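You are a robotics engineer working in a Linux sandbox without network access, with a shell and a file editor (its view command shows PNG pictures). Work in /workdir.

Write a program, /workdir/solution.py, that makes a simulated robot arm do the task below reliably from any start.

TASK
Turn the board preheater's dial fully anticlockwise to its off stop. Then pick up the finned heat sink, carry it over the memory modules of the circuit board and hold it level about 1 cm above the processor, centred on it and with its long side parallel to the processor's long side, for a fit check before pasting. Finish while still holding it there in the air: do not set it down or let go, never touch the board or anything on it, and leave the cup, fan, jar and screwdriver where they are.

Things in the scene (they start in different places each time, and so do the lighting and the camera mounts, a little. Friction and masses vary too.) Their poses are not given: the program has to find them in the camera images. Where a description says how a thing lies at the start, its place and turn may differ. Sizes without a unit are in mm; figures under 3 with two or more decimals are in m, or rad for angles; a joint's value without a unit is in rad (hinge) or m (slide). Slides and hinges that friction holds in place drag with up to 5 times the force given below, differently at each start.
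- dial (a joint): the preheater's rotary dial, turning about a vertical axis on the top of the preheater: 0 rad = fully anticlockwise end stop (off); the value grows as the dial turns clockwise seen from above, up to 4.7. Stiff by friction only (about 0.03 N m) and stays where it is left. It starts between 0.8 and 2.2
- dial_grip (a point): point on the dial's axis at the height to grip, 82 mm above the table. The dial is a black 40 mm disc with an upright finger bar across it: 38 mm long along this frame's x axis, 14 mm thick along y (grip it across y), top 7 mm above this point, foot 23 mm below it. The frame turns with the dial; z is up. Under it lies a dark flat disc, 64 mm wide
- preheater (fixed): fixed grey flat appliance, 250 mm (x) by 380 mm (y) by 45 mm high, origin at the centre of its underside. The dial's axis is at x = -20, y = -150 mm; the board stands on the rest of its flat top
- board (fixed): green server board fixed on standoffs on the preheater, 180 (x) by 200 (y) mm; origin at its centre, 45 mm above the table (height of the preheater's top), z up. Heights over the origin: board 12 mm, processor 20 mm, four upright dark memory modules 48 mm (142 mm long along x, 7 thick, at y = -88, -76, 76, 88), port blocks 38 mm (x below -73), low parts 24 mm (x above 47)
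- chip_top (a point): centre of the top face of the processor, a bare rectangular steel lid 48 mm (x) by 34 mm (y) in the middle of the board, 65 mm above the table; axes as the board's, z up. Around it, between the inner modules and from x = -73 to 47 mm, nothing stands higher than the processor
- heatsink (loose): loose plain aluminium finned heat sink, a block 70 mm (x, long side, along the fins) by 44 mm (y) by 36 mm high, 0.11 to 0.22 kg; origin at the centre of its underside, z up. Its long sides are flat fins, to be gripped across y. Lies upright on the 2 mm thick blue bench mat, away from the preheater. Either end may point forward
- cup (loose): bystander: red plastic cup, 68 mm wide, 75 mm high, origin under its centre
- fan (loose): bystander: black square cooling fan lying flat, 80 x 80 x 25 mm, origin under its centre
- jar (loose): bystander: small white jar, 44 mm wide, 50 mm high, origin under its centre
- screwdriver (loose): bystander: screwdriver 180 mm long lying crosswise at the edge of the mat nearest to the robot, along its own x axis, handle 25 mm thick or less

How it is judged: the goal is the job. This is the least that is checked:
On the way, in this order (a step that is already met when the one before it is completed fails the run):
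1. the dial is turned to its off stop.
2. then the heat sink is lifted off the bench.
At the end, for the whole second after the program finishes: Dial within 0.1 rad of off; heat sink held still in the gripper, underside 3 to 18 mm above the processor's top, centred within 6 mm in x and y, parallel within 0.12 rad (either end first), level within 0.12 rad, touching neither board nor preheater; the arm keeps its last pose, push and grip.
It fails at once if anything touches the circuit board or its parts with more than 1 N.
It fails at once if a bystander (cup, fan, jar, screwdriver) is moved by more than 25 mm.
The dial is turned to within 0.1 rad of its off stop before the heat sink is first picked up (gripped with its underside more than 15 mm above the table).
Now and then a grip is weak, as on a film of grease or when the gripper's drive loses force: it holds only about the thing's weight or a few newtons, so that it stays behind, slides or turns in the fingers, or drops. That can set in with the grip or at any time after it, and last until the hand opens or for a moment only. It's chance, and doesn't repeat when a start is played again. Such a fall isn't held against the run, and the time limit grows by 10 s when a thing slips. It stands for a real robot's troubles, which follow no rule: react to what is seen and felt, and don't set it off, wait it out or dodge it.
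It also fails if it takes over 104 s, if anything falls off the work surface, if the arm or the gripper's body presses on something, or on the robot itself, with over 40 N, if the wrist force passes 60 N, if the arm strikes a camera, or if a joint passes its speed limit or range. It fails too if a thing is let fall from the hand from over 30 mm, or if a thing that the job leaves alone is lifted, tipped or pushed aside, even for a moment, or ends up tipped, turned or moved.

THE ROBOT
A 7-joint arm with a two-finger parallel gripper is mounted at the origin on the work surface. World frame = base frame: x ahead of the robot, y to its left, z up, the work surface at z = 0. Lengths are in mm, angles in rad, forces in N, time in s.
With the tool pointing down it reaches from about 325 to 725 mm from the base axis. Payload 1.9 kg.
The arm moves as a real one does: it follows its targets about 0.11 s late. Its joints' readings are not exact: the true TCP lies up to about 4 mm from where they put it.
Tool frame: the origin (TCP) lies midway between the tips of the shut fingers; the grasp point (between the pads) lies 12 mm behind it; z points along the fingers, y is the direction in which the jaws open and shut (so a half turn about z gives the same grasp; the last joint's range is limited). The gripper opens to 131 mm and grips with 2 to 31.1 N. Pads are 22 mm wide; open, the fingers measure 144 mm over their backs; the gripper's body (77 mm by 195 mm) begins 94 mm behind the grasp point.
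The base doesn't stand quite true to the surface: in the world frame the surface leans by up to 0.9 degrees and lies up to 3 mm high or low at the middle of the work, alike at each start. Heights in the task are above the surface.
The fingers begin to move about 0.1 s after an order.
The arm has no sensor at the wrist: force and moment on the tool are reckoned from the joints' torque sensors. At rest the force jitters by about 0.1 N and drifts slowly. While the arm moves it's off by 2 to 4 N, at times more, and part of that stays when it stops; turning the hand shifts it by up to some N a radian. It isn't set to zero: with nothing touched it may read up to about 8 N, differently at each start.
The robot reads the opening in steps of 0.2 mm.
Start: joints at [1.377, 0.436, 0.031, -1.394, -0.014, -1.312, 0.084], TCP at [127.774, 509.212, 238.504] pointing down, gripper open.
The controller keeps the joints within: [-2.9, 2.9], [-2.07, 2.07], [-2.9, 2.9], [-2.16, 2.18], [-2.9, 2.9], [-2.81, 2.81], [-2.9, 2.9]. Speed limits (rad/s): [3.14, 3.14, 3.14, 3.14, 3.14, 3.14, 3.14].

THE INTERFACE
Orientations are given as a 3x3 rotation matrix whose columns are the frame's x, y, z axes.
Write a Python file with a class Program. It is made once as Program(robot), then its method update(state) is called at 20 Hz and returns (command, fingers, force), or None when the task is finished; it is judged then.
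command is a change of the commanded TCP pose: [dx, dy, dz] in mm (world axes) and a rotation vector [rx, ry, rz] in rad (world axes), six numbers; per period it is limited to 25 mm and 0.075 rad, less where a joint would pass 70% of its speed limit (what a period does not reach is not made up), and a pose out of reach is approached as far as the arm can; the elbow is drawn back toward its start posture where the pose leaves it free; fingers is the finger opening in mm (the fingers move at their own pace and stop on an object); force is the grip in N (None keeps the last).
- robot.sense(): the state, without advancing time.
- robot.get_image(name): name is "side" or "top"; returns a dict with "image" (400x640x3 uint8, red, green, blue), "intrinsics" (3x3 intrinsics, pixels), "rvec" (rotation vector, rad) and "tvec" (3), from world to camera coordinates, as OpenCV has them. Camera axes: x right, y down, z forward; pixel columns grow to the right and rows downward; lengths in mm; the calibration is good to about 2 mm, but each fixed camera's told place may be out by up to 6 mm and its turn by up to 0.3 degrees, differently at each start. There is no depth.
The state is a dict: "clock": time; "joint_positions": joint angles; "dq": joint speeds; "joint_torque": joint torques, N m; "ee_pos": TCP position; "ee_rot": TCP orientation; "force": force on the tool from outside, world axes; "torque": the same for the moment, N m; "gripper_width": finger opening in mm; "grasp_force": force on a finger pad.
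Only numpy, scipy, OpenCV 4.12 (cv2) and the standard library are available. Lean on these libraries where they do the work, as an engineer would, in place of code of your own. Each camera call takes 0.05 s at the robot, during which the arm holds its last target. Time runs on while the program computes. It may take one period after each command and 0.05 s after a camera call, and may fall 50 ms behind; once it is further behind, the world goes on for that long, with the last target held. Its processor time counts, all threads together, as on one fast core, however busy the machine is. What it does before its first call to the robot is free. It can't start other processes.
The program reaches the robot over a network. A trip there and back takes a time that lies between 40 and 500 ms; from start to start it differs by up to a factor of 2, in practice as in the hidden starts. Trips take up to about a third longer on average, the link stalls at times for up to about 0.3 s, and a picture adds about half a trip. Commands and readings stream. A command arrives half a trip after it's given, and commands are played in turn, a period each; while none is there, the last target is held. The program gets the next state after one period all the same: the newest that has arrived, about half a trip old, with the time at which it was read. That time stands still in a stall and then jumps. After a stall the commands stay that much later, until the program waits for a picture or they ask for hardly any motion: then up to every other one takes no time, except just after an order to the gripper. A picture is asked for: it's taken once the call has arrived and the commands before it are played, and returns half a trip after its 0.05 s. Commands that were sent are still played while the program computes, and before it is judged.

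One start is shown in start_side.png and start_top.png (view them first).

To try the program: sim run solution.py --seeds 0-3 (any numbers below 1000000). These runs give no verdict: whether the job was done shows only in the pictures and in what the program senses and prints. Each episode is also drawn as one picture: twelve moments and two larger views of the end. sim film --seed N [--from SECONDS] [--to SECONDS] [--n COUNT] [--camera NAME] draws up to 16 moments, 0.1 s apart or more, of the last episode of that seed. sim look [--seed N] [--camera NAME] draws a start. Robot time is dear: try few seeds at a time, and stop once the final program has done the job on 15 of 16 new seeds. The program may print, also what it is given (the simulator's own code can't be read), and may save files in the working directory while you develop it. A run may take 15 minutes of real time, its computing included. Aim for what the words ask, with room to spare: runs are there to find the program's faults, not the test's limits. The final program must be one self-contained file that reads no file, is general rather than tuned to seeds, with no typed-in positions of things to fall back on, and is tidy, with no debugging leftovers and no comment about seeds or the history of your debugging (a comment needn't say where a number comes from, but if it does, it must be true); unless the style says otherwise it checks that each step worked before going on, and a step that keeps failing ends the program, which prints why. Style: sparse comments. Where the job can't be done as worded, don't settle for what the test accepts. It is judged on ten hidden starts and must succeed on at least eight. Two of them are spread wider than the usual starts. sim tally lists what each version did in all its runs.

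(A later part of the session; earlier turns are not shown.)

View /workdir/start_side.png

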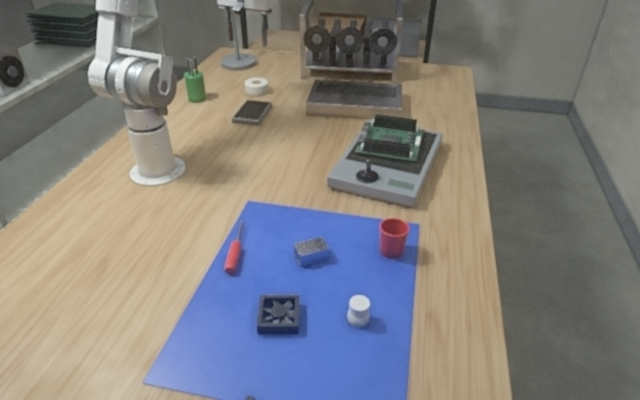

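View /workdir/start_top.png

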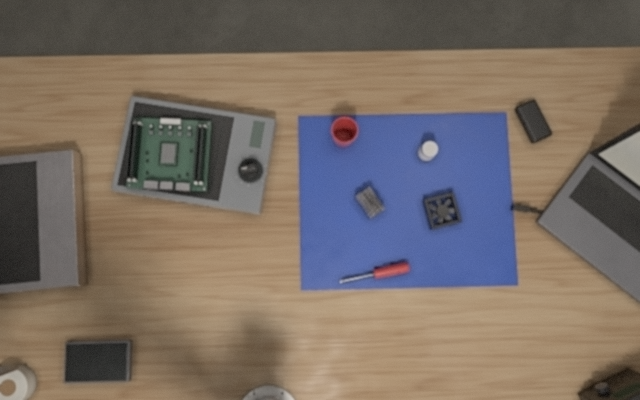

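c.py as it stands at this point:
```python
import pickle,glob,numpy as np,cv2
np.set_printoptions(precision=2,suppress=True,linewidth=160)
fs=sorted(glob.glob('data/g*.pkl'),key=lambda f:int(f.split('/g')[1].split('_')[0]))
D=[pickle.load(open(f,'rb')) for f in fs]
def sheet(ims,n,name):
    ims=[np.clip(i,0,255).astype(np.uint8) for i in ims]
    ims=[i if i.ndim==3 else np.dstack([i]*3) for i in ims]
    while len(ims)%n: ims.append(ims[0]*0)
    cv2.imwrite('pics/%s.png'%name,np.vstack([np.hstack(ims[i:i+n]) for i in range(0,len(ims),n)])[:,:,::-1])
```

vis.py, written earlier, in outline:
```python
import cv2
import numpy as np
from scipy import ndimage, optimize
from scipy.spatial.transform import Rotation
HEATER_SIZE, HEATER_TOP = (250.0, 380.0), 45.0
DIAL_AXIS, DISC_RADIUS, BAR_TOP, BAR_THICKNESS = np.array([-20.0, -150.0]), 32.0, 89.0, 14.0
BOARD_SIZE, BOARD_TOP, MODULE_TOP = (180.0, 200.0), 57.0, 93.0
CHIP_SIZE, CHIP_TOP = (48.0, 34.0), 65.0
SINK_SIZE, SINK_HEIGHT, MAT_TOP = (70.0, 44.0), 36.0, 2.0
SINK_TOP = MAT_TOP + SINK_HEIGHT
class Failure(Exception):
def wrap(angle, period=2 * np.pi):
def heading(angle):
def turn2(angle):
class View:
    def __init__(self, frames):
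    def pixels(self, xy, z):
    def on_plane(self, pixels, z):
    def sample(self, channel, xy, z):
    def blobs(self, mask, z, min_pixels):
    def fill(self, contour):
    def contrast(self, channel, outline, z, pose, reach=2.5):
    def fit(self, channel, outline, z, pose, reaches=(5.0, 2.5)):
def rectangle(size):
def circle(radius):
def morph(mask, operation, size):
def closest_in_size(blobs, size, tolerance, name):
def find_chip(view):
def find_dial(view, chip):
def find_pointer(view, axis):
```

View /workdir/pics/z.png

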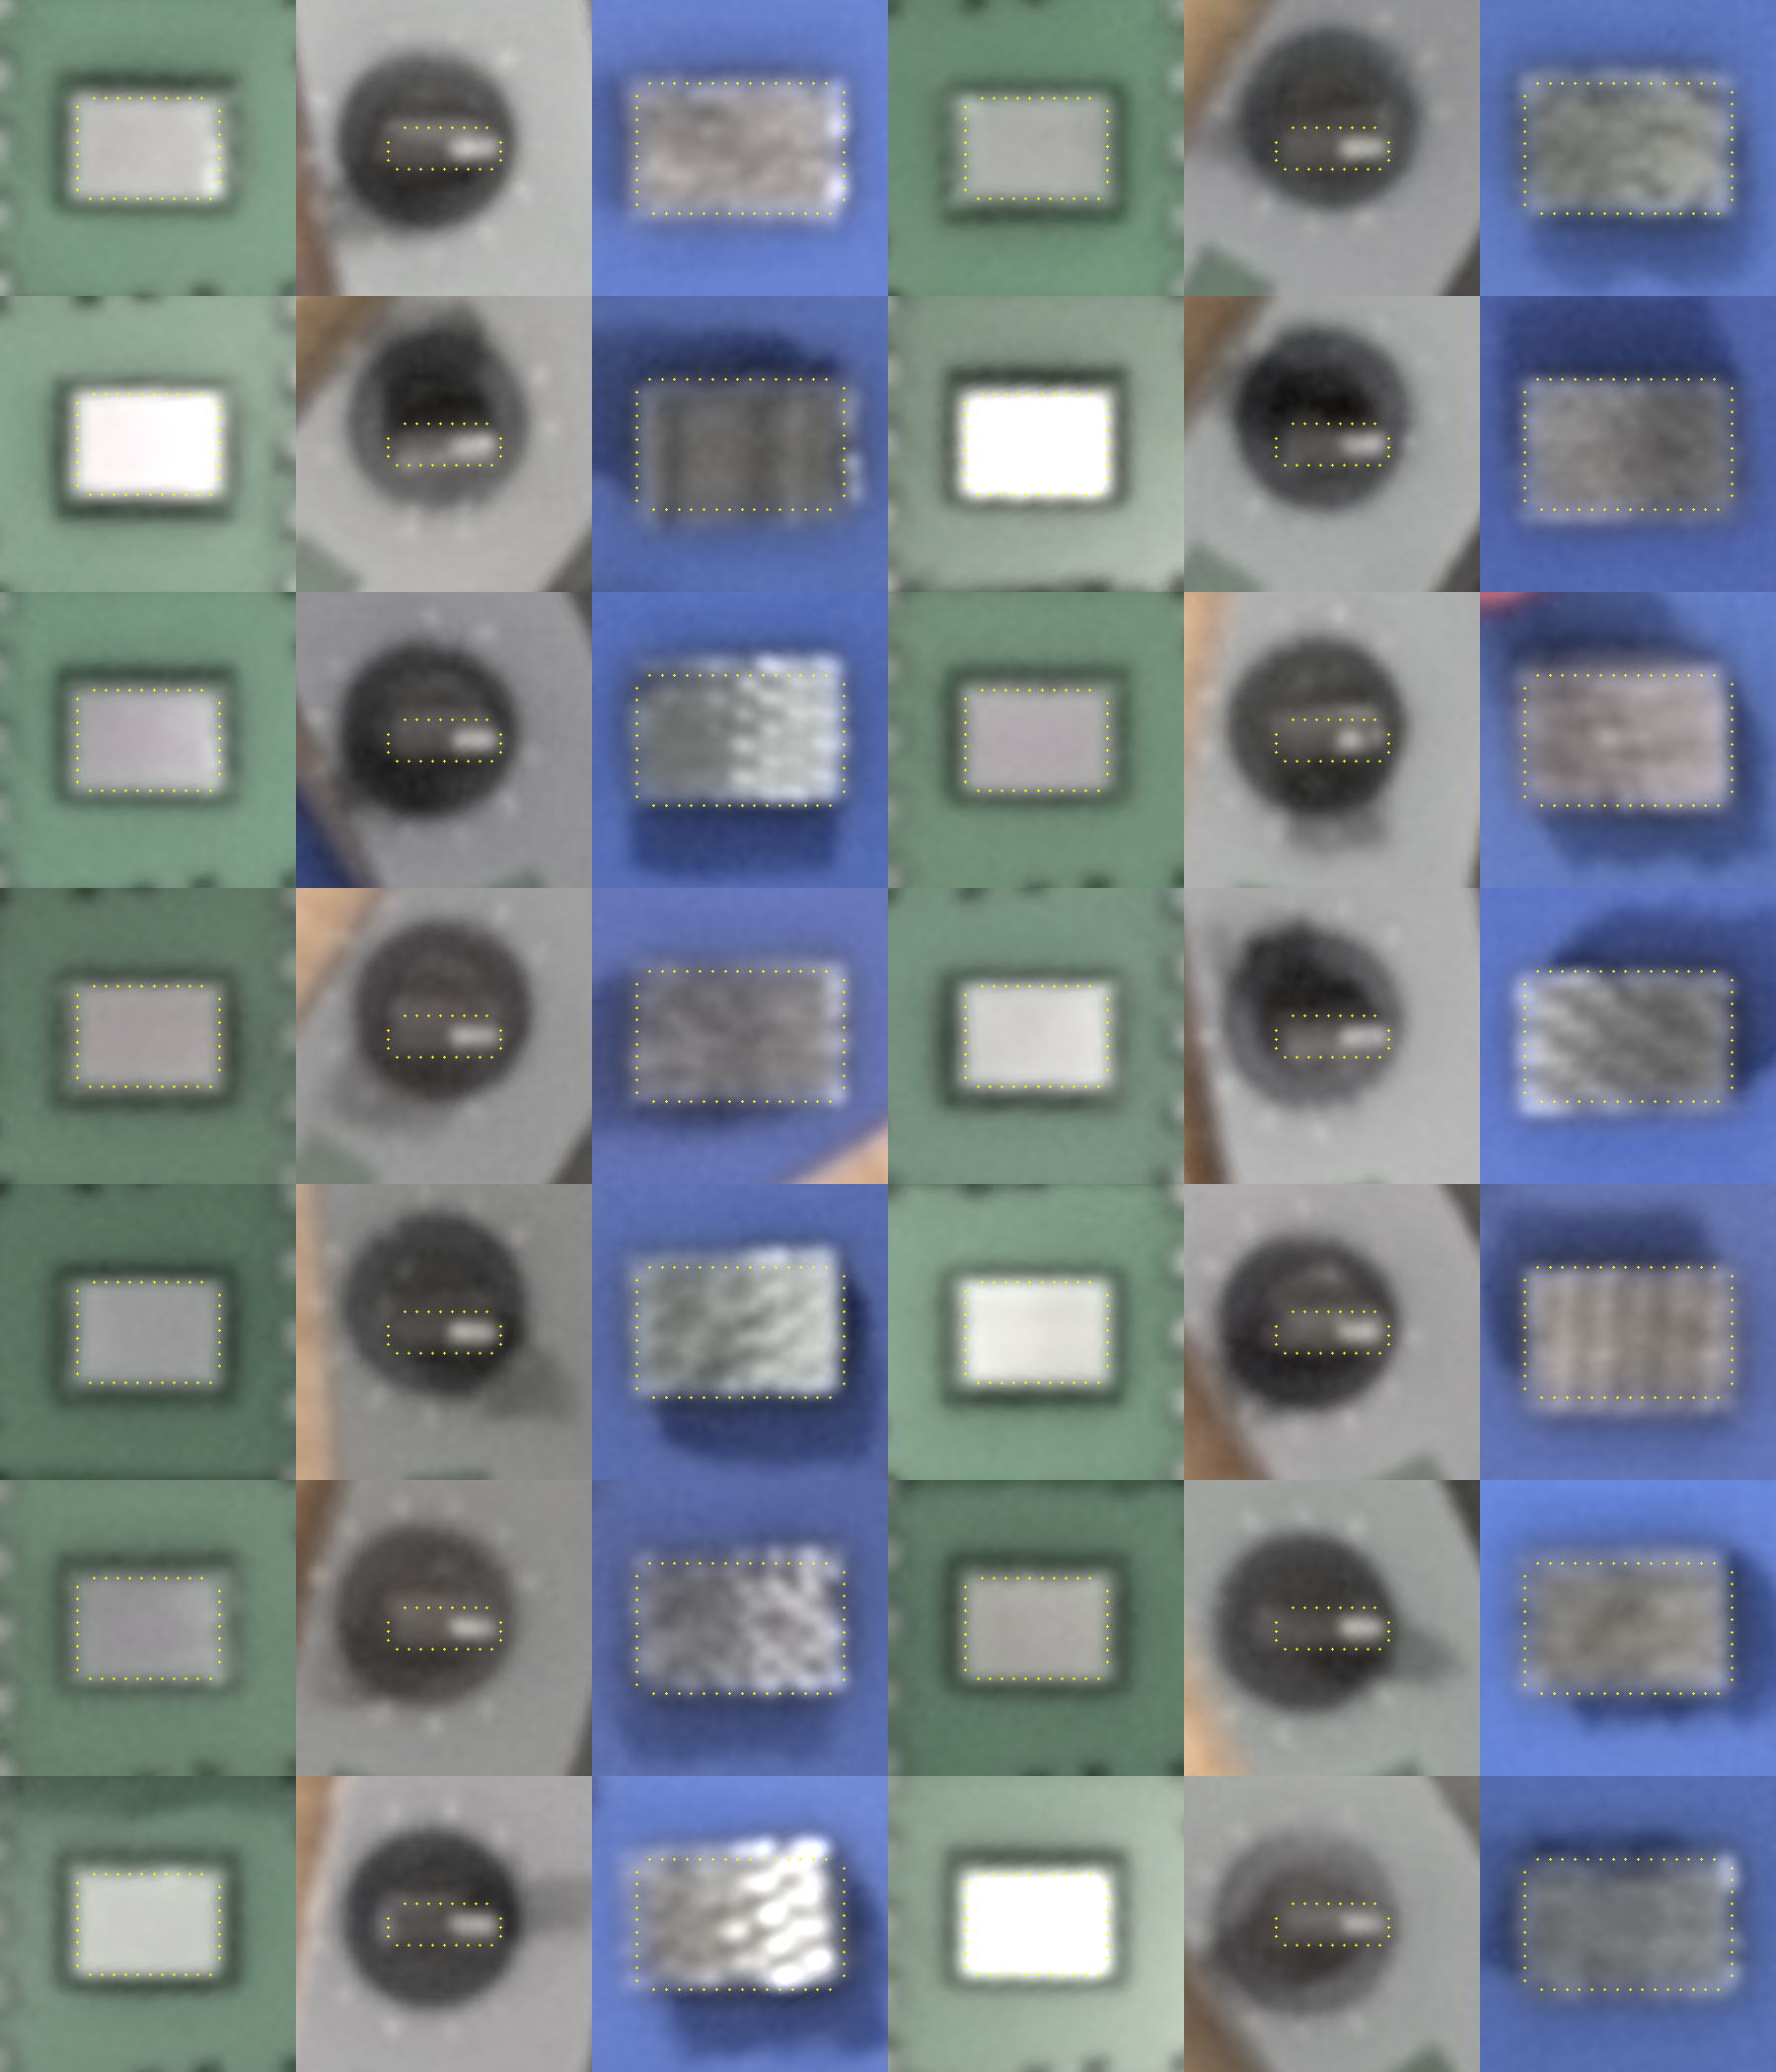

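```bash
cd /workdir; mkdir -p logs; cat > exp_body.py <<'E'

import pickle
np.set_printoptions(precision=2,suppress=True,linewidth=160)
PERIOD=0.05
def down(yaw):
    return Rotation.from_euler("xz",[np.pi,yaw])
class Program:
    def __init__(self, robot):
        self.robot=robot; self.steps=self.run(); self.log=[]; self.pics={}; self.tag=''
        self.opening,self.grip=131.0,10.0
    def update(self,state):
        self.state=state
        c=next(self.steps,None)
        if c is None:
            pickle.dump((self.log,self.pics),open('logs/e_%d.pkl'%self.key,'wb')); return None
        self.log.append(dict(state,tag=self.tag,cmd=self.goal.copy(),op=self.opening,grip=self.grip))
        return c,self.opening,self.grip
    def wait(self,t):
        S=[]
        for _ in range(round(t/PERIOD)):
            yield np.zeros(6); S.append(self.state)
        return S
    def move(self,goal,speed=250,rate=1.2):
        d=np.array(goal,float)-self.goal
        n=int(max(np.linalg.norm(d[:3])/speed*1.57,abs(d[3])/rate*1.57,np.sqrt(np.linalg.norm(d[:3])/150))/PERIOD)+1
        for s in np.diff((1-np.cos(np.linspace(0,np.pi,n+1)))/2):
            self.goal=self.goal+s*d
            yield np.r_[s*d[:3],0,0,s*d[3]]
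    def settle(self):
        for i in range(3):
            yield from self.wait(0.8)
            e=np.r_[self.goal[:3]-self.state['ee_pos'],(down(self.goal[3])*Rotation.from_matrix(self.state['ee_rot']).inv()).as_rotvec()]
            print(' settle',e*[1,1,1,1e3,1e3,1e3])
            if np.abs(e*[1,1,1,100,100,100]).max()<0.4: return
            for _ in range(4): yield e/4
    def snap(self,name):
        self.pics[name]={n:[self.robot.get_image(n)] for n in('top','side')}; self.pics[name]['st']=self.state
    def say(self,t):
        s=self.state;self.tag=t
        print('%.1f'%s['clock'],t,s['ee_pos'],'%.3f'%np.arctan2(s['ee_rot'][1,0],s['ee_rot'][0,0]),'F',s['force'],'T',s['torque'],'w %.1f g %.1f'%(s['gripper_width'],s['grasp_force']),s['joint_positions'])
    def run(self):
        s=self.state
        self.goal=np.r_[s['ee_pos'],np.arctan2(s['ee_rot'][1,0],s['ee_rot'][0,0])]
        self.snap('start')
        v=View(self.pics['start']['top']);chip,_,_=find_chip(v);ax,hy,_,_=find_dial(v,chip);pa,_=find_pointer(v,ax);sink=find_on_mat(v)[1]
        self.key=int(chip[0]);print(chip,ax,hy,pa,sink)
        val=wrap(hy+np.pi-pa);y0=hy-val
        self.opening=0
        yield from self.move([400,350,230,0.3]);yield from self.move([*ax,140,y0]);yield from self.move([*ax,102,y0]);yield from self.settle();self.say('touch')
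        self.snap('overdial')
        f0=self.state['force'][2]
        while self.state['force'][2]-f0<7 and self.goal[2]>78:
            self.goal[2]-=0.25; yield np.array([0,0,-.25,0,0,0])
        yield from self.wait(1);self.say('touched');dz=self.state['ee_pos'][2]-89
        yield from self.move([*ax,100,y0]);self.opening=45;yield from self.wait(0.8)
        yield from self.move([*ax,70+dz,y0]);yield from self.settle();self.say('close')
        self.opening=0;self.grip=8
        yield from self.wait(2);self.say('closed')
        self.grip=16;yield from self.wait(1);self.say('closed16')
        n=heading(y0+np.pi/2);e=(self.state['ee_pos'][:2]-self.goal[:2])@n
        e+=np.sign(e)*max(0,self.state['gripper_width']-14)/2
        yield from self.move(self.goal+np.r_[e*n,0,0]);yield from self.wait(1);self.say('centred')
        self.opening=25;yield from self.wait(1.2);self.say('opened');self.opening=0;yield from self.wait(1.2);self.say('closed')
        for k in range(4):
            yield from self.move(self.goal+[0,0,0,(val-.2)/4],rate=.8);yield from self.wait(.7);self.say('turned')
        t0=self.state['torque'][2]
        while self.goal[3]<hy+0.25 and self.state['torque'][2]>t0-0.6:
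            self.goal[3]+=.01; yield np.array([0,0,0,0,0,.01])
        yield from self.wait(.7);self.say('stop')
        yield from self.move(np.r_[self.goal[:3],hy+.03]);yield from self.wait(.7);self.say('back')
        self.opening=45;yield from self.wait(1.2);self.say('opened')
        yield from self.move(self.goal+[0,0,80,0]);self.opening=70
        ys=wrap(sink[2],np.pi)
        yield from self.move([*sink[:2],150,ys]);self.snap('oversink')
        yield from self.move([*sink[:2],14+dz,ys]);yield from self.settle();self.say('at sink')
        self.opening=0;self.grip=31;yield from self.wait(1.5);self.say('gripped');self.snap('gripped')
        yield from self.move(self.goal+[0,0,20,0]);yield from self.wait(1);self.say('lifted');self.snap('lifted')
        yc=wrap(chip[2],np.pi)
        yield from self.move(self.goal+[0,0,100,0]);yield from self.move(np.r_[self.goal[:3],yc]);yield from self.wait(1);self.say('high');self.snap('high')
        yield from self.move([*chip[:2],134+dz,yc]);yield from self.settle();self.say('overchip');self.snap('overchip')
        yield from self.move([*chip[:2],88+dz,yc]);yield from self.settle();self.say('end');self.snap('end')
E
cat vis.py exp_body.py > exp.py; sim run exp.py --seeds 0-1; ls logs pics
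```

```text
seed 0: ran (52.48 s, 0.06 s of it while the program computed)
  peaks (forces smoothed over 0.04 s; joint_speed as a share of its limit): {'wrist_N': 14.33, 'joint_speed': 0.33}
  printed:
    [616.18 173.02   2.96] [538.56 -20.38] -0.2425024534961171 1.1344640137963147 [ 534.98 -200.11    2.08]
     settle [-1.94 -2.63 -7.04  0.09  0.09  1.15]
     settle [ 0.01 -0.04  0.   -0.04 -0.02 -0.06]
    8.0 touch [538.55 -20.33 102.  ] -2.007 F [ -0.63 -10.95  -6.16] T [-1.69  0.33 -0.41] w 0.5 g 0.0 [ 0.13  0.64 -0.15 -1.5   0.11 -1.01  1.96]
    12.8 touched [538.75 -20.39  88.88] -2.007 F [ -5.91 -10.44   7.68] T [-1.55  1.51 -0.51] w 0.5 g 6.8 [ 0.05  0.63 -0.02 -1.55  0.02 -0.96  2.03]
     settle [ 0.08 -0.06  0.27 -0.04 -0.5  -0.1 ]
    15.2 close [538.48 -20.31  69.6 ] -2.007 F [ -3.55 -12.64  -4.76] T [-2.04  0.79 -0.56] w 44.9 g 0.0 [ 0.03  0.65 -0.   -1.57  0.   -0.92  2.04]
    17.2 closed [537.15 -19.68  69.7 ] -2.007 F [-8.38 -9.27 -1.28] T [-1.26  1.98 -0.49] w 13.9 g 8.0 [ 0.03  0.65  0.   -1.58 -0.   -0.92  2.04]
    18.2 closed16 [537.14 -19.68  69.7 ] -2.007 F [-8.42 -9.73 -1.65] T [-1.33  2.02 -0.5 ] w 13.9 g 16.0 [ 0.03  0.65  0.01 -1.58 -0.   -0.92  2.04]
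    19.4 centred [537.09 -19.66  69.72] -2.007 F [ -6.24 -10.71  -4.73] T [-1.51  1.63 -0.5 ] w 13.9 g 16.0 [ 0.03  0.64  0.01 -1.58 -0.   -0.92  2.04]
    20.6 opened [537.21 -19.67  69.87] -2.007 F [ -0.84 -13.09  -6.59] T [-2.05  0.38 -0.49] w 24.9 g 0.0 [ 0.03  0.64  0.01 -1.58 -0.01 -0.92  2.05]
    21.8 closed [537.13 -19.52  69.82] -2.007 F [ -0.74 -12.42  -6.29] T [-1.92  0.42 -0.45] w 13.9 g 16.0 [ 0.03  0.64  0.01 -1.58 -0.01 -0.92  2.05]
    23.3 turned [536.3  -19.38  69.84] -1.616 F [ -0.1  -12.75  -6.96] T [-2.    0.43 -0.71] w 13.9 g 16.0 [-0.02  0.62  0.08 -1.61 -0.06 -0.92  1.7 ]
    24.8 turned [535.52 -19.54  69.83] -1.225 F [-1.81 -8.32 -2.2 ] T [-1.27  0.95 -0.6 ] w 13.9 g 16.0 [-0.05  0.62  0.13 -1.62 -0.09 -0.92  1.33]
    26.3 turned [534.8  -19.98  69.83] -0.834 F [ 1.58 -8.94 -1.47] T [-1.46  0.39 -0.69] w 13.9 g 16.0 [-0.07  0.61  0.15 -1.63 -0.11 -0.92  0.96]
    27.8 turned [534.29 -20.66  69.84] -0.444 F [ 1.92 -5.34 -1.77] T [-1.    0.33 -0.59] w 13.9 g 16.0 [-0.08  0.61  0.16 -1.63 -0.12 -0.92  0.57]
    30.7 stop [535.89 -21.45  69.87] -0.006 F [ 3.49 -3.35 -2.17] T [-0.78 -0.23 -1.22] w 18.3 g 21.4 [-0.05  0.62  0.13 -1.62 -0.09 -0.92  0.11]
    31.7 back [537.17 -21.7   69.79] -0.209 F [ 4.78 -7.6  -4.64] T [-1.67 -0.53 -0.55] w 14.4 g 15.5 [ 0.    0.63  0.04 -1.59 -0.04 -0.92  0.27]
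    32.9 opened [537.43 -19.47  69.92] -0.212 F [ 7.22 -5.61 -4.44] T [-1.16 -1.13 -0.43] w 44.9 g 0.0 [ 0.01  0.64  0.03 -1.59 -0.02 -0.92  0.27]
     settle [-0.01 -0.04  0.03  0.08 -0.08 -0.09]
    37.4 at sink [ 534.98 -200.07   13.85] -1.058 F [  5.55 -13.16  -4.93] T [-2.35 -0.72 -0.67] w 70.0 g 0.0 [-0.26  0.8  -0.05 -1.48  0.04 -0.87  0.74]
    38.9 gripped [ 534.96 -200.05   13.85] -1.058 F [  5.4  -12.29  -6.18] T [-2.22 -0.57 -0.61] w 43.9 g 31.0 [-0.28  0.79 -0.01 -1.49  0.01 -0.86  0.76]
    40.9 lifted [ 534.92 -200.04   33.87] -1.058 F [ 4.23 -9.94 -7.19] T [-1.78 -0.47 -0.5 ] w 43.9 g 31.0 [-0.29  0.76  0.01 -1.48 -0.01 -0.9   0.77]
    44.5 high [ 534.94 -200.    133.84] -0.180 F [ 8.73 -6.02 -9.37] T [-1.38 -1.33 -0.5 ] w 43.9 g 31.0 [-0.39  0.6   0.16 -1.43 -0.1  -1.12 -0.03]
     settle [-0.01  0.1  -0.    0.24 -0.    0.17]
    48.4 overchip [616.19 172.92 133.88] -0.180 F [ 8.17 -6.55 -8.06] T [-1.4  -1.27 -0.47] w 43.9 g 31.0 [ 0.25  0.76  0.17 -1.14 -0.12 -1.25  0.59]
     settle [ 0.25 -0.03  0.13  0.22 -0.39 -0.18]
    50.5 end [615.92 173.04  87.74] -0.180 F [ 9.44 -4.99 -7.64] T [-1.12 -1.51 -0.52] w 43.9 g 31.0 [ 0.26  0.81  0.14 -1.19 -0.11 -1.15  0.58]
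seed 1: ran (50.17 s, 0.06 s of it while the program computed)
  peaks (forces smoothed over 0.04 s; joint_speed as a share of its limit): {'wrist_N': 15.17, 'joint_speed': 0.28}
  printed:
    [547.8  257.25   0.2 ] [577.71  64.55] 0.22322365759082885 2.356194490192345 [ 547.59 -157.24    0.49]
     settle [-1.95 -2.66 -7.01  0.07  0.05  1.13]
     settle [ 0.01 -0.04 -0.02 -0.04  0.01 -0.06]
    7.2 touch [577.69  64.59 102.02] -0.785 F [-7.5   0.94 -0.77] T [ 0.06  0.22 -0.51] w 0.5 g 0.0 [ 0.21  0.71 -0.06 -1.37  0.05 -1.07  0.93]
    12.2 touched [577.77  64.61  88.19] -0.785 F [-11.35   0.44  13.14] T [ 0.25  1.27 -0.54] w 0.5 g 7.2 [ 0.16  0.7   0.03 -1.41 -0.02 -1.04  0.98]
     settle [ 0.06  0.21  0.07  0.44 -0.14  0.17]
    14.7 close [577.65  64.35  69.12] -0.786 F [-9.25  1.22 -1.62] T [ 0.13  0.3  -0.64] w 44.9 g 0.0 [ 0.15  0.72  0.04 -1.43 -0.03 -0.99  0.99]
    16.7 closed [577.34  64.25  69.09] -0.785 F [-11.15  -1.28  -1.76] T [-0.22  0.79 -0.74] w 14.2 g 8.0 [ 0.15  0.72  0.05 -1.43 -0.04 -0.99  0.99]
    17.7 closed16 [577.34  64.25  69.09] -0.786 F [-12.64  -2.26  -0.92] T [-0.48  1.01 -0.82] w 14.2 g 16.0 [ 0.15  0.72  0.05 -1.43 -0.04 -0.99  0.99]
    18.8 centred [577.34  64.24  69.11] -0.785 F [-12.36  -2.72  -2.09] T [-0.54  0.97 -0.84] w 14.2 g 16.0 [ 0.15  0.72  0.05 -1.43 -0.04 -0.99  0.99]
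    20.0 opened [577.6   64.51  69.59] -0.785 F [-8.48 -0.25 -1.77] T [ 0.1   0.28 -0.65] w 24.9 g 0.0 [ 0.15  0.72  0.05 -1.43 -0.04 -0.99  0.99]
    21.2 closed [577.25  64.17  69.22] -0.786 F [-7.32 -0.49 -1.6 ] T [ 0.11  0.29 -0.66] w 13.9 g 16.0 [ 0.15  0.72  0.05 -1.43 -0.04 -0.99  0.99]
    22.3 turned [575.9   62.51  69.2 ] -0.584 F [-11.9   -2.45   2.48] T [-0.24  1.1  -0.73] w 13.9 g 16.0 [ 0.12  0.71  0.09 -1.45 -0.07 -0.99  0.81]
    23.4 turned [574.91  60.64  69.21] -0.384 F [-13.89  -4.23   5.31] T [-0.79  1.57 -0.59] w 13.9 g 16.0 [ 0.11  0.7   0.11 -1.45 -0.09 -1.    0.62]
    24.5 turned [574.28  58.56  69.23] -0.183 F [-14.62  -7.09   5.4 ] T [-1.09  1.74 -0.61] w 13.9 g 16.0 [ 0.09  0.7   0.12 -1.46 -0.1  -1.    0.43]
    25.6 turned [574.08  56.38  69.24] 0.017 F [-12.87  -8.72   4.9 ] T [-1.41  1.73 -0.47] w 13.9 g 16.0 [ 0.09  0.7   0.13 -1.46 -0.11 -1.    0.23]
    28.5 stop [573.25  53.13  69.18] 0.454 F [-11.   -13.93   4.29] T [-2.11  1.8  -0.92] w 17.1 g 18.6 [ 0.08  0.7   0.14 -1.47 -0.12 -1.   -0.2 ]
    29.5 back [574.3   54.03  69.19] 0.250 F [-12.81 -13.07   4.97] T [-1.96  1.65 -0.52] w 14.2 g 15.9 [ 0.13  0.71  0.06 -1.44 -0.06 -1.   -0.04]
    30.7 opened [577.29  64.3   69.03] 0.253 F [-4.13 -2.52 -2.18] T [-0.08  0.28 -0.21] w 44.9 g 0.0 [ 0.14  0.71  0.06 -1.44 -0.05 -0.99 -0.04]
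     settle [ 0.03 -0.02 -0.19  0.19  0.16 -0.13]
    35.4 at sink [ 547.56 -157.21   13.38] 0.489 F [-5.19 -5.22 -0.69] T [-0.15  0.19 -0.34] w 70.0 g 0.0 [-0.24  0.78  0.05 -1.51 -0.04 -0.85 -0.67]
    36.9 gripped [ 547.52 -157.36   13.3 ] 0.489 F [-5.78 -6.36  1.93] T [-0.33  0.27 -0.4 ] w 43.9 g 31.0 [-0.24  0.78  0.04 -1.51 -0.04 -0.85 -0.67]
    39.0 lifted [ 547.49 -157.27   33.09] 0.489 F [-2.78 -4.54 -3.48] T [-0.15  0.17 -0.32] w 43.9 g 31.0 [-0.24  0.75  0.04 -1.5  -0.03 -0.9  -0.68]
    41.9 high [ 547.53 -157.19  133.03] 0.196 F [-6.13 -4.34 -3.04] T [-0.13  0.23 -0.42] w 43.9 g 31.0 [-0.21  0.63 -0.   -1.39  0.   -1.12 -0.41]
     settle [ 0.05 -0.13 -0.    0.08 -0.04 -0.19]
    46.1 overchip [547.75 257.38 133.19] 0.196 F [-7.44 -5.63 -4.31] T [-0.14  0.37 -0.52] w 43.9 g 31.0 [ 0.45  0.69  0.09 -1.28 -0.06 -1.18  0.35]
     settle [-0.13 -0.02 -0.2   0.02  0.45  0.01]
    48.1 end [547.92 257.28  87.39] 0.196 F [-4.13 -3.45 -1.7 ] T [-0.11  0.07 -0.32] w 43.9 g 31.0 [ 0.46  0.74  0.08 -1.33 -0.06 -1.08  0.35]
seed 0 drawn, picture: /workdir/pics/film_16_0.png
seed 1 drawn, picture: /workdir/pics/film_16_1.png
2 run
logs:
e_547.pkl
e_616.pkl

pics:
all_side.png
all_top.png
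film_16_0.png
film_16_1.png
look_1.png
z.png
z2.png
```

```bash
cd /workdir; python3 -c "import matplotlib" ; cat > w.py <<'E'
from c import *
from vis import *
ims=[]
for k in(616,547):
    log,pics=pickle.load(open('logs/e_%d.pkl'%k,'rb'))
    for cam in('side','top'):
      for n in('overdial','gripped','high','overchip','end'):
        v=View(pics[n][cam]);p=pics[n]['st']['ee_pos'];u=v.pixels(p[:2],p[2]+10)
        ims.append(cv2.resize(cv2.getRectSubPix(v.rgb,(76,76),tuple(u)),None,fx=5,fy=5,interpolation=cv2.INTER_CUBIC))
    v=View(pics['start']['top']);chip,_,_=find_chip(v);ax,hy,_,_=find_dial(v,chip)
    for n in('oversink','gripped','high'): print(n,wrap(find_pointer(View(pics[n]['top']),ax)[0]-np.pi-hy))
    for s in [s for s in log if s['tag']=='touch'][-32:-10]: print('%.2f'%s['clock'],s['cmd'][2].round(2),s['ee_pos'],s['force'],round(s['grasp_force'],2))
    for s in [s for s in log if s['tag']=='close'][:30:2]: print('%.2f'%s['clock'],s['ee_pos'],s['force'],round(s['gripper_width'],2),round(s['grasp_force'],2))
    for s in [s for s in log if s['tag']=='turned'][-60::3]: print('%.2f'%s['clock'],'%.3f %.3f'%(s['cmd'][3]-hy,np.arctan2(s['ee_rot'][1,0],s['ee_rot'][0,0])-hy),s['ee_pos'],s['torque'],round(s['gripper_width'],2),round(s['grasp_force'],2))
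sheet(ims,5,'z')
E
python3 w.py
```

View /workdir/pics/z.png

View /workdir/pics/film_16_1.png

```text
oversink -0.01929693430303203
gripped -0.001843641783088934
high -0.01929693430303203
11.22 88.5 [538.55 -20.32  90.43] [ -3.42 -12.79  -6.57] 0.0
11.28 88.25 [538.56 -20.32  90.16] [ -4.11 -12.88  -6.76] 0.0
11.33 88.0 [538.57 -20.32  89.94] [ -4.27 -12.91  -6.81] 0.0
11.37 87.75 [538.58 -20.32  89.79] [ -4.53 -12.75  -6.24] 0.0
11.43 87.5 [538.59 -20.32  89.53] [ -3.51 -12.52  -6.57] 0.0
11.48 87.25 [538.6  -20.32  89.27] [ -3.56 -12.51  -6.81] 0.0
11.53 87.0 [538.61 -20.32  89.1 ] [ -3.36 -11.94  -5.8 ] 0.2
11.58 86.75 [538.62 -20.33  89.07] [ -3.3  -11.69  -4.87] 0.62
11.62 86.5 [538.63 -20.33  89.04] [ -3.86 -11.5   -3.46] 1.15
11.67 86.25 [538.64 -20.34  89.02] [ -4.18 -11.55  -2.48] 1.65
11.73 86.0 [538.66 -20.35  88.99] [ -4.11 -11.46  -0.64] 2.54
11.78 85.75 [538.67 -20.35  88.97] [ -4.33 -11.32   0.68] 3.23
11.82 85.75 [538.68 -20.36  88.96] [ -4.54 -11.13   1.62] 3.68
11.88 85.75 [538.69 -20.36  88.94] [ -4.84 -11.17   2.69] 4.29
11.93 85.75 [538.7  -20.36  88.93] [ -4.91 -10.92   3.62] 4.72
11.97 85.75 [538.71 -20.37  88.92] [ -5.05 -11.01   4.37] 5.22
12.03 85.75 [538.72 -20.37  88.9 ] [ -5.44 -11.15   5.24] 5.72
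12.08 85.75 [538.74 -20.38  88.89] [ -5.72 -10.8    6.65] 6.29
12.13 85.75 [538.75 -20.38  88.88] [ -5.91 -10.7    7.31] 6.68
12.16 85.75 [538.75 -20.38  88.88] [ -5.89 -10.58   7.51] 6.74
12.22 85.75 [538.75 -20.38  88.87] [ -6.05 -10.57   7.48] 6.78
12.28 85.75 [538.75 -20.38  88.88] [ -6.07 -10.63   7.51] 6.79
15.22 [538.48 -20.31  69.6 ] [ -3.55 -12.64  -4.76] 44.9 0.0
15.32 [538.39 -20.31  69.52] [ -3.17 -12.9   -5.08] 44.9 0.0
15.43 [538.5  -20.32  69.68] [ -3.15 -13.19  -5.71] 44.9 0.0
15.52 [538.52 -20.31  69.75] [ -3.89 -13.4   -5.82] 44.65 0.0
15.62 [538.53 -20.31  69.8 ] [ -3.04 -13.25  -5.99] 28.55 0.0
15.73 [537.09 -19.64  69.71] [ -2.95 -11.76  -2.63] 13.91 8.0
15.83 [537.1  -19.65  69.71] [ -5.2  -11.25  -3.35] 13.91 8.0
15.92 [537.11 -19.66  69.71] [ -5.77 -10.2   -3.18] 13.91 8.0
16.03 [537.12 -19.67  69.7 ] [-6.22 -9.87 -2.53] 13.91 8.0
16.11 [537.12 -19.67  69.7 ] [-6.82 -9.64 -2.17] 13.91 8.0
16.23 [537.14 -19.68  69.7 ] [-7.42 -9.26 -1.36] 13.91 8.0
16.31 [537.14 -19.68  69.69] [-8.   -9.23 -0.87] 13.91 8.0
16.40 [537.14 -19.68  69.7 ] [-8.25 -9.21 -1.04] 13.91 8.0
16.53 [537.14 -19.68  69.69] [-8.11 -9.11 -1.13] 13.91 8.0
16.62 [537.15 -19.68  69.7 ] [-8.12 -9.02 -1.24] 13.91 8.0
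27.73 -0.200 -0.201 [534.29 -20.66  69.84] [-0.99  0.33 -0.58] 13.91 16.0
27.88 -0.170 -0.201 [534.3  -20.65  69.83] [-0.98  0.36 -0.57] 13.91 16.0
28.03 -0.140 -0.201 [534.3  -20.65  69.83] [-0.99  0.4  -0.56] 13.91 16.0
28.18 -0.110 -0.200 [534.3  -20.65  69.83] [-1.08  0.41 -0.59] 13.91 16.0
28.31 -0.080 -0.185 [534.29 -20.67  69.83] [-1.03  0.24 -0.61] 13.91 16.0
28.42 -0.050 -0.165 [534.27 -20.71  69.83] [-1.04  0.13 -0.64] 13.91 16.0
28.42 -0.020 -0.165 [534.27 -20.71  69.83] [-1.04  0.13 -0.64] 13.91 16.0
28.77 0.010 -0.095 [534.21 -20.85  69.83] [-0.76  0.07 -0.6 ] 13.91 16.0
28.93 0.040 -0.066 [534.2  -20.91  69.83] [-1.13  0.07 -0.65] 13.91 16.0
29.08 0.070 -0.037 [534.17 -20.98  69.83] [-1.05  0.14 -0.62] 13.91 16.0
29.21 0.100 -0.012 [534.16 -21.03  69.83] [-1.05  0.28 -0.59] 13.91 16.0
29.38 0.130 0.012 [534.25 -21.06  69.84] [-0.98  0.04 -0.99] 14.15 16.22
29.53 0.160 0.040 [534.42 -21.12  69.85] [-0.69  0.22 -0.92] 14.4 16.66
29.68 0.190 0.068 [534.6  -21.16  69.86] [-0.84 -0.35 -1.15] 14.88 17.29
29.82 0.220 0.096 [534.8  -21.21  69.86] [-0.74 -0.3  -1.08] 15.62 17.65
29.98 0.250 0.126 [534.99 -21.26  69.86] [-0.76 -0.31 -1.14] 16.1 18.61
30.12 0.250 0.152 [535.19 -21.3   69.87] [-0.75 -0.26 -1.15] 16.59 19.15
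30.15 0.250 0.159 [535.24 -21.32  69.88] [-0.66 -0.54 -1.21] 16.59 19.26
30.43 0.250 0.219 [535.74 -21.43  69.87] [-0.86 -0.54 -1.28] 18.06 20.59
30.58 0.250 0.233 [535.81 -21.44  69.87] [-0.9  -0.33 -1.31] 18.3 22.1
oversink 0.0036691451684340848
gripped 0.0036691451684340848
high 0.0036691451684340848
10.62 87.75 [577.69  64.59  89.61] [-7.3   0.77 -1.07] 0.0
10.68 87.5 [577.69  64.59  89.3 ] [-7.92  0.3  -1.05] 0.0
10.72 87.25 [577.69  64.59  89.04] [-7.41 -0.18 -0.98] 0.0
10.76 87.0 [577.68  64.59  88.87] [-7.67 -0.38 -1.11] 0.0
10.82 86.75 [577.68  64.59  88.52] [-7.08  0.5  -0.46] 0.0
10.88 86.5 [577.69  64.59  88.4 ] [-6.92  0.81  0.52] 0.5
10.92 86.25 [577.69  64.58  88.38] [-7.28  0.82  0.5 ] 0.69
10.96 86.0 [577.7   64.59  88.36] [-7.63  0.85  1.41] 1.2
11.00 85.75 [577.7   64.59  88.35] [-7.79  0.85  1.95] 1.48
11.07 85.5 [577.71  64.59  88.32] [-8.12  1.2   3.55] 2.28
11.12 85.25 [577.72  64.6   88.3 ] [-8.74  1.32  4.59] 2.94
11.17 85.0 [577.73  64.59  88.29] [-8.87  1.04  5.84] 3.44
11.22 85.0 [577.73  64.6   88.28] [-9.37  1.06  6.7 ] 3.84
11.27 85.0 [577.74  64.6   88.27] [-9.73  0.95  7.05] 4.21
11.32 85.0 [577.75  64.6   88.26] [-9.83  0.91  7.98] 4.57
11.38 85.0 [577.75  64.6   88.25] [-9.85  1.06  8.78] 4.99
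11.40 85.0 [577.75  64.6   88.24] [-10.17   1.01   9.39] 5.17
11.47 85.0 [577.76  64.61  88.23] [-10.33   0.89  10.27] 5.64
11.51 85.0 [577.76  64.61  88.22] [-10.42   0.82  10.7 ] 5.87
11.56 85.0 [577.76  64.61  88.22] [-10.64   0.96  11.15] 6.09
11.62 85.0 [577.77  64.61  88.21] [-10.9    0.96  11.4 ] 6.3
11.67 85.0 [577.77  64.61  88.2 ] [-10.89   0.7   11.64] 6.45
14.67 [577.65  64.35  69.12] [-9.25  1.22 -1.62] 44.9 0.0
14.77 [577.61  64.25  69.05] [-8.93  0.95 -1.35] 44.9 0.0
14.88 [577.58  64.46  68.98] [-8.67  1.63 -1.43] 44.9 0.0
14.97 [577.59  64.48  68.95] [-9.05  1.44 -1.16] 44.9 0.0
15.07 [577.58  64.51  68.93] [-9.02  1.1  -1.34] 33.18 0.0
15.16 [577.6   64.51  69.05] [-8.46  1.47 -1.63] 14.64 1.45
15.27 [577.3   64.23  69.08] [-8.33  0.5  -2.09] 14.15 7.97
15.37 [577.3   64.22  69.09] [-8.21  0.2  -1.68] 14.15 7.97
15.46 [577.3   64.23  69.09] [-8.27 -0.02 -1.77] 14.15 7.97
15.53 [577.31  64.23  69.09] [-8.45 -0.02 -2.05] 14.15 7.97
15.67 [577.31  64.23  69.09] [-8.9  -0.35 -2.14] 14.15 7.98
15.78 [577.31  64.23  69.09] [-9.17 -0.24 -2.32] 14.15 7.98
15.87 [577.32  64.23  69.09] [-9.54 -0.51 -2.26] 14.15 7.98
15.97 [577.32  64.24  69.09] [-9.86 -0.37 -2.23] 14.15 7.98
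16.07 [577.32  64.24  69.09] [-10.17  -0.64  -2.07] 14.15 7.98
25.50 -0.200 -0.206 [574.08  56.38  69.24] [-1.41  1.72 -0.47] 13.91 16.02
25.66 -0.170 -0.206 [574.08  56.38  69.24] [-1.41  1.74 -0.47] 13.91 16.02
25.82 -0.140 -0.205 [574.09  56.38  69.24] [-1.41  1.76 -0.46] 13.91 16.02
25.98 -0.110 -0.186 [574.09  56.17  69.24] [-1.52  1.75 -0.57] 13.91 16.02
26.12 -0.080 -0.159 [574.1   55.89  69.24] [-1.57  1.99 -0.64] 13.91 16.03
26.26 -0.050 -0.131 [574.13  55.58  69.24] [-1.64  1.95 -0.51] 13.91 16.03
26.41 -0.020 -0.101 [574.18  55.25  69.23] [-1.72  2.05 -0.67] 13.91 16.03
26.57 0.010 -0.070 [574.21  54.91  69.23] [-1.74  1.97 -0.52] 13.91 16.04
26.72 0.040 -0.040 [574.27  54.59  69.24] [-1.79  1.91 -0.49] 13.91 16.04
26.80 0.070 -0.023 [574.3   54.41  69.24] [-1.85  1.86 -0.59] 13.91 16.04
27.02 0.100 0.012 [574.37  54.07  69.24] [-1.85  1.98 -0.56] 14.15 16.1
27.17 0.130 0.023 [574.38  54.04  69.24] [-1.92  1.9  -0.89] 14.15 16.28
27.32 0.160 0.050 [574.28  53.94  69.21] [-1.92  1.83 -0.82] 14.64 16.6
27.47 0.190 0.077 [574.2   53.87  69.19] [-2.01  1.98 -0.98] 14.88 16.93
27.62 0.220 0.107 [574.03  53.75  69.17] [-2.01  1.86 -0.9 ] 15.37 17.25
27.77 0.250 0.139 [573.86  53.61  69.16] [-1.99  1.81 -0.81] 15.86 17.64
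27.91 0.250 0.164 [573.7   53.5   69.16] [-2.05  2.07 -0.81] 16.1 18.01
28.07 0.250 0.197 [573.49  53.32  69.16] [-2.09  1.99 -0.93] 16.59 18.32
28.23 0.250 0.223 [573.33  53.17  69.16] [-2.16  2.17 -0.95] 17.08 18.77
28.35 0.250 0.229 [573.28  53.14  69.16] [-2.07  1.87 -0.95] 17.08 18.81
Traceback (most recent call last):
  File "<string>", line 1, in <module>
    import matplotlib
ModuleNotFoundError: No module named 'matplotlib'
```

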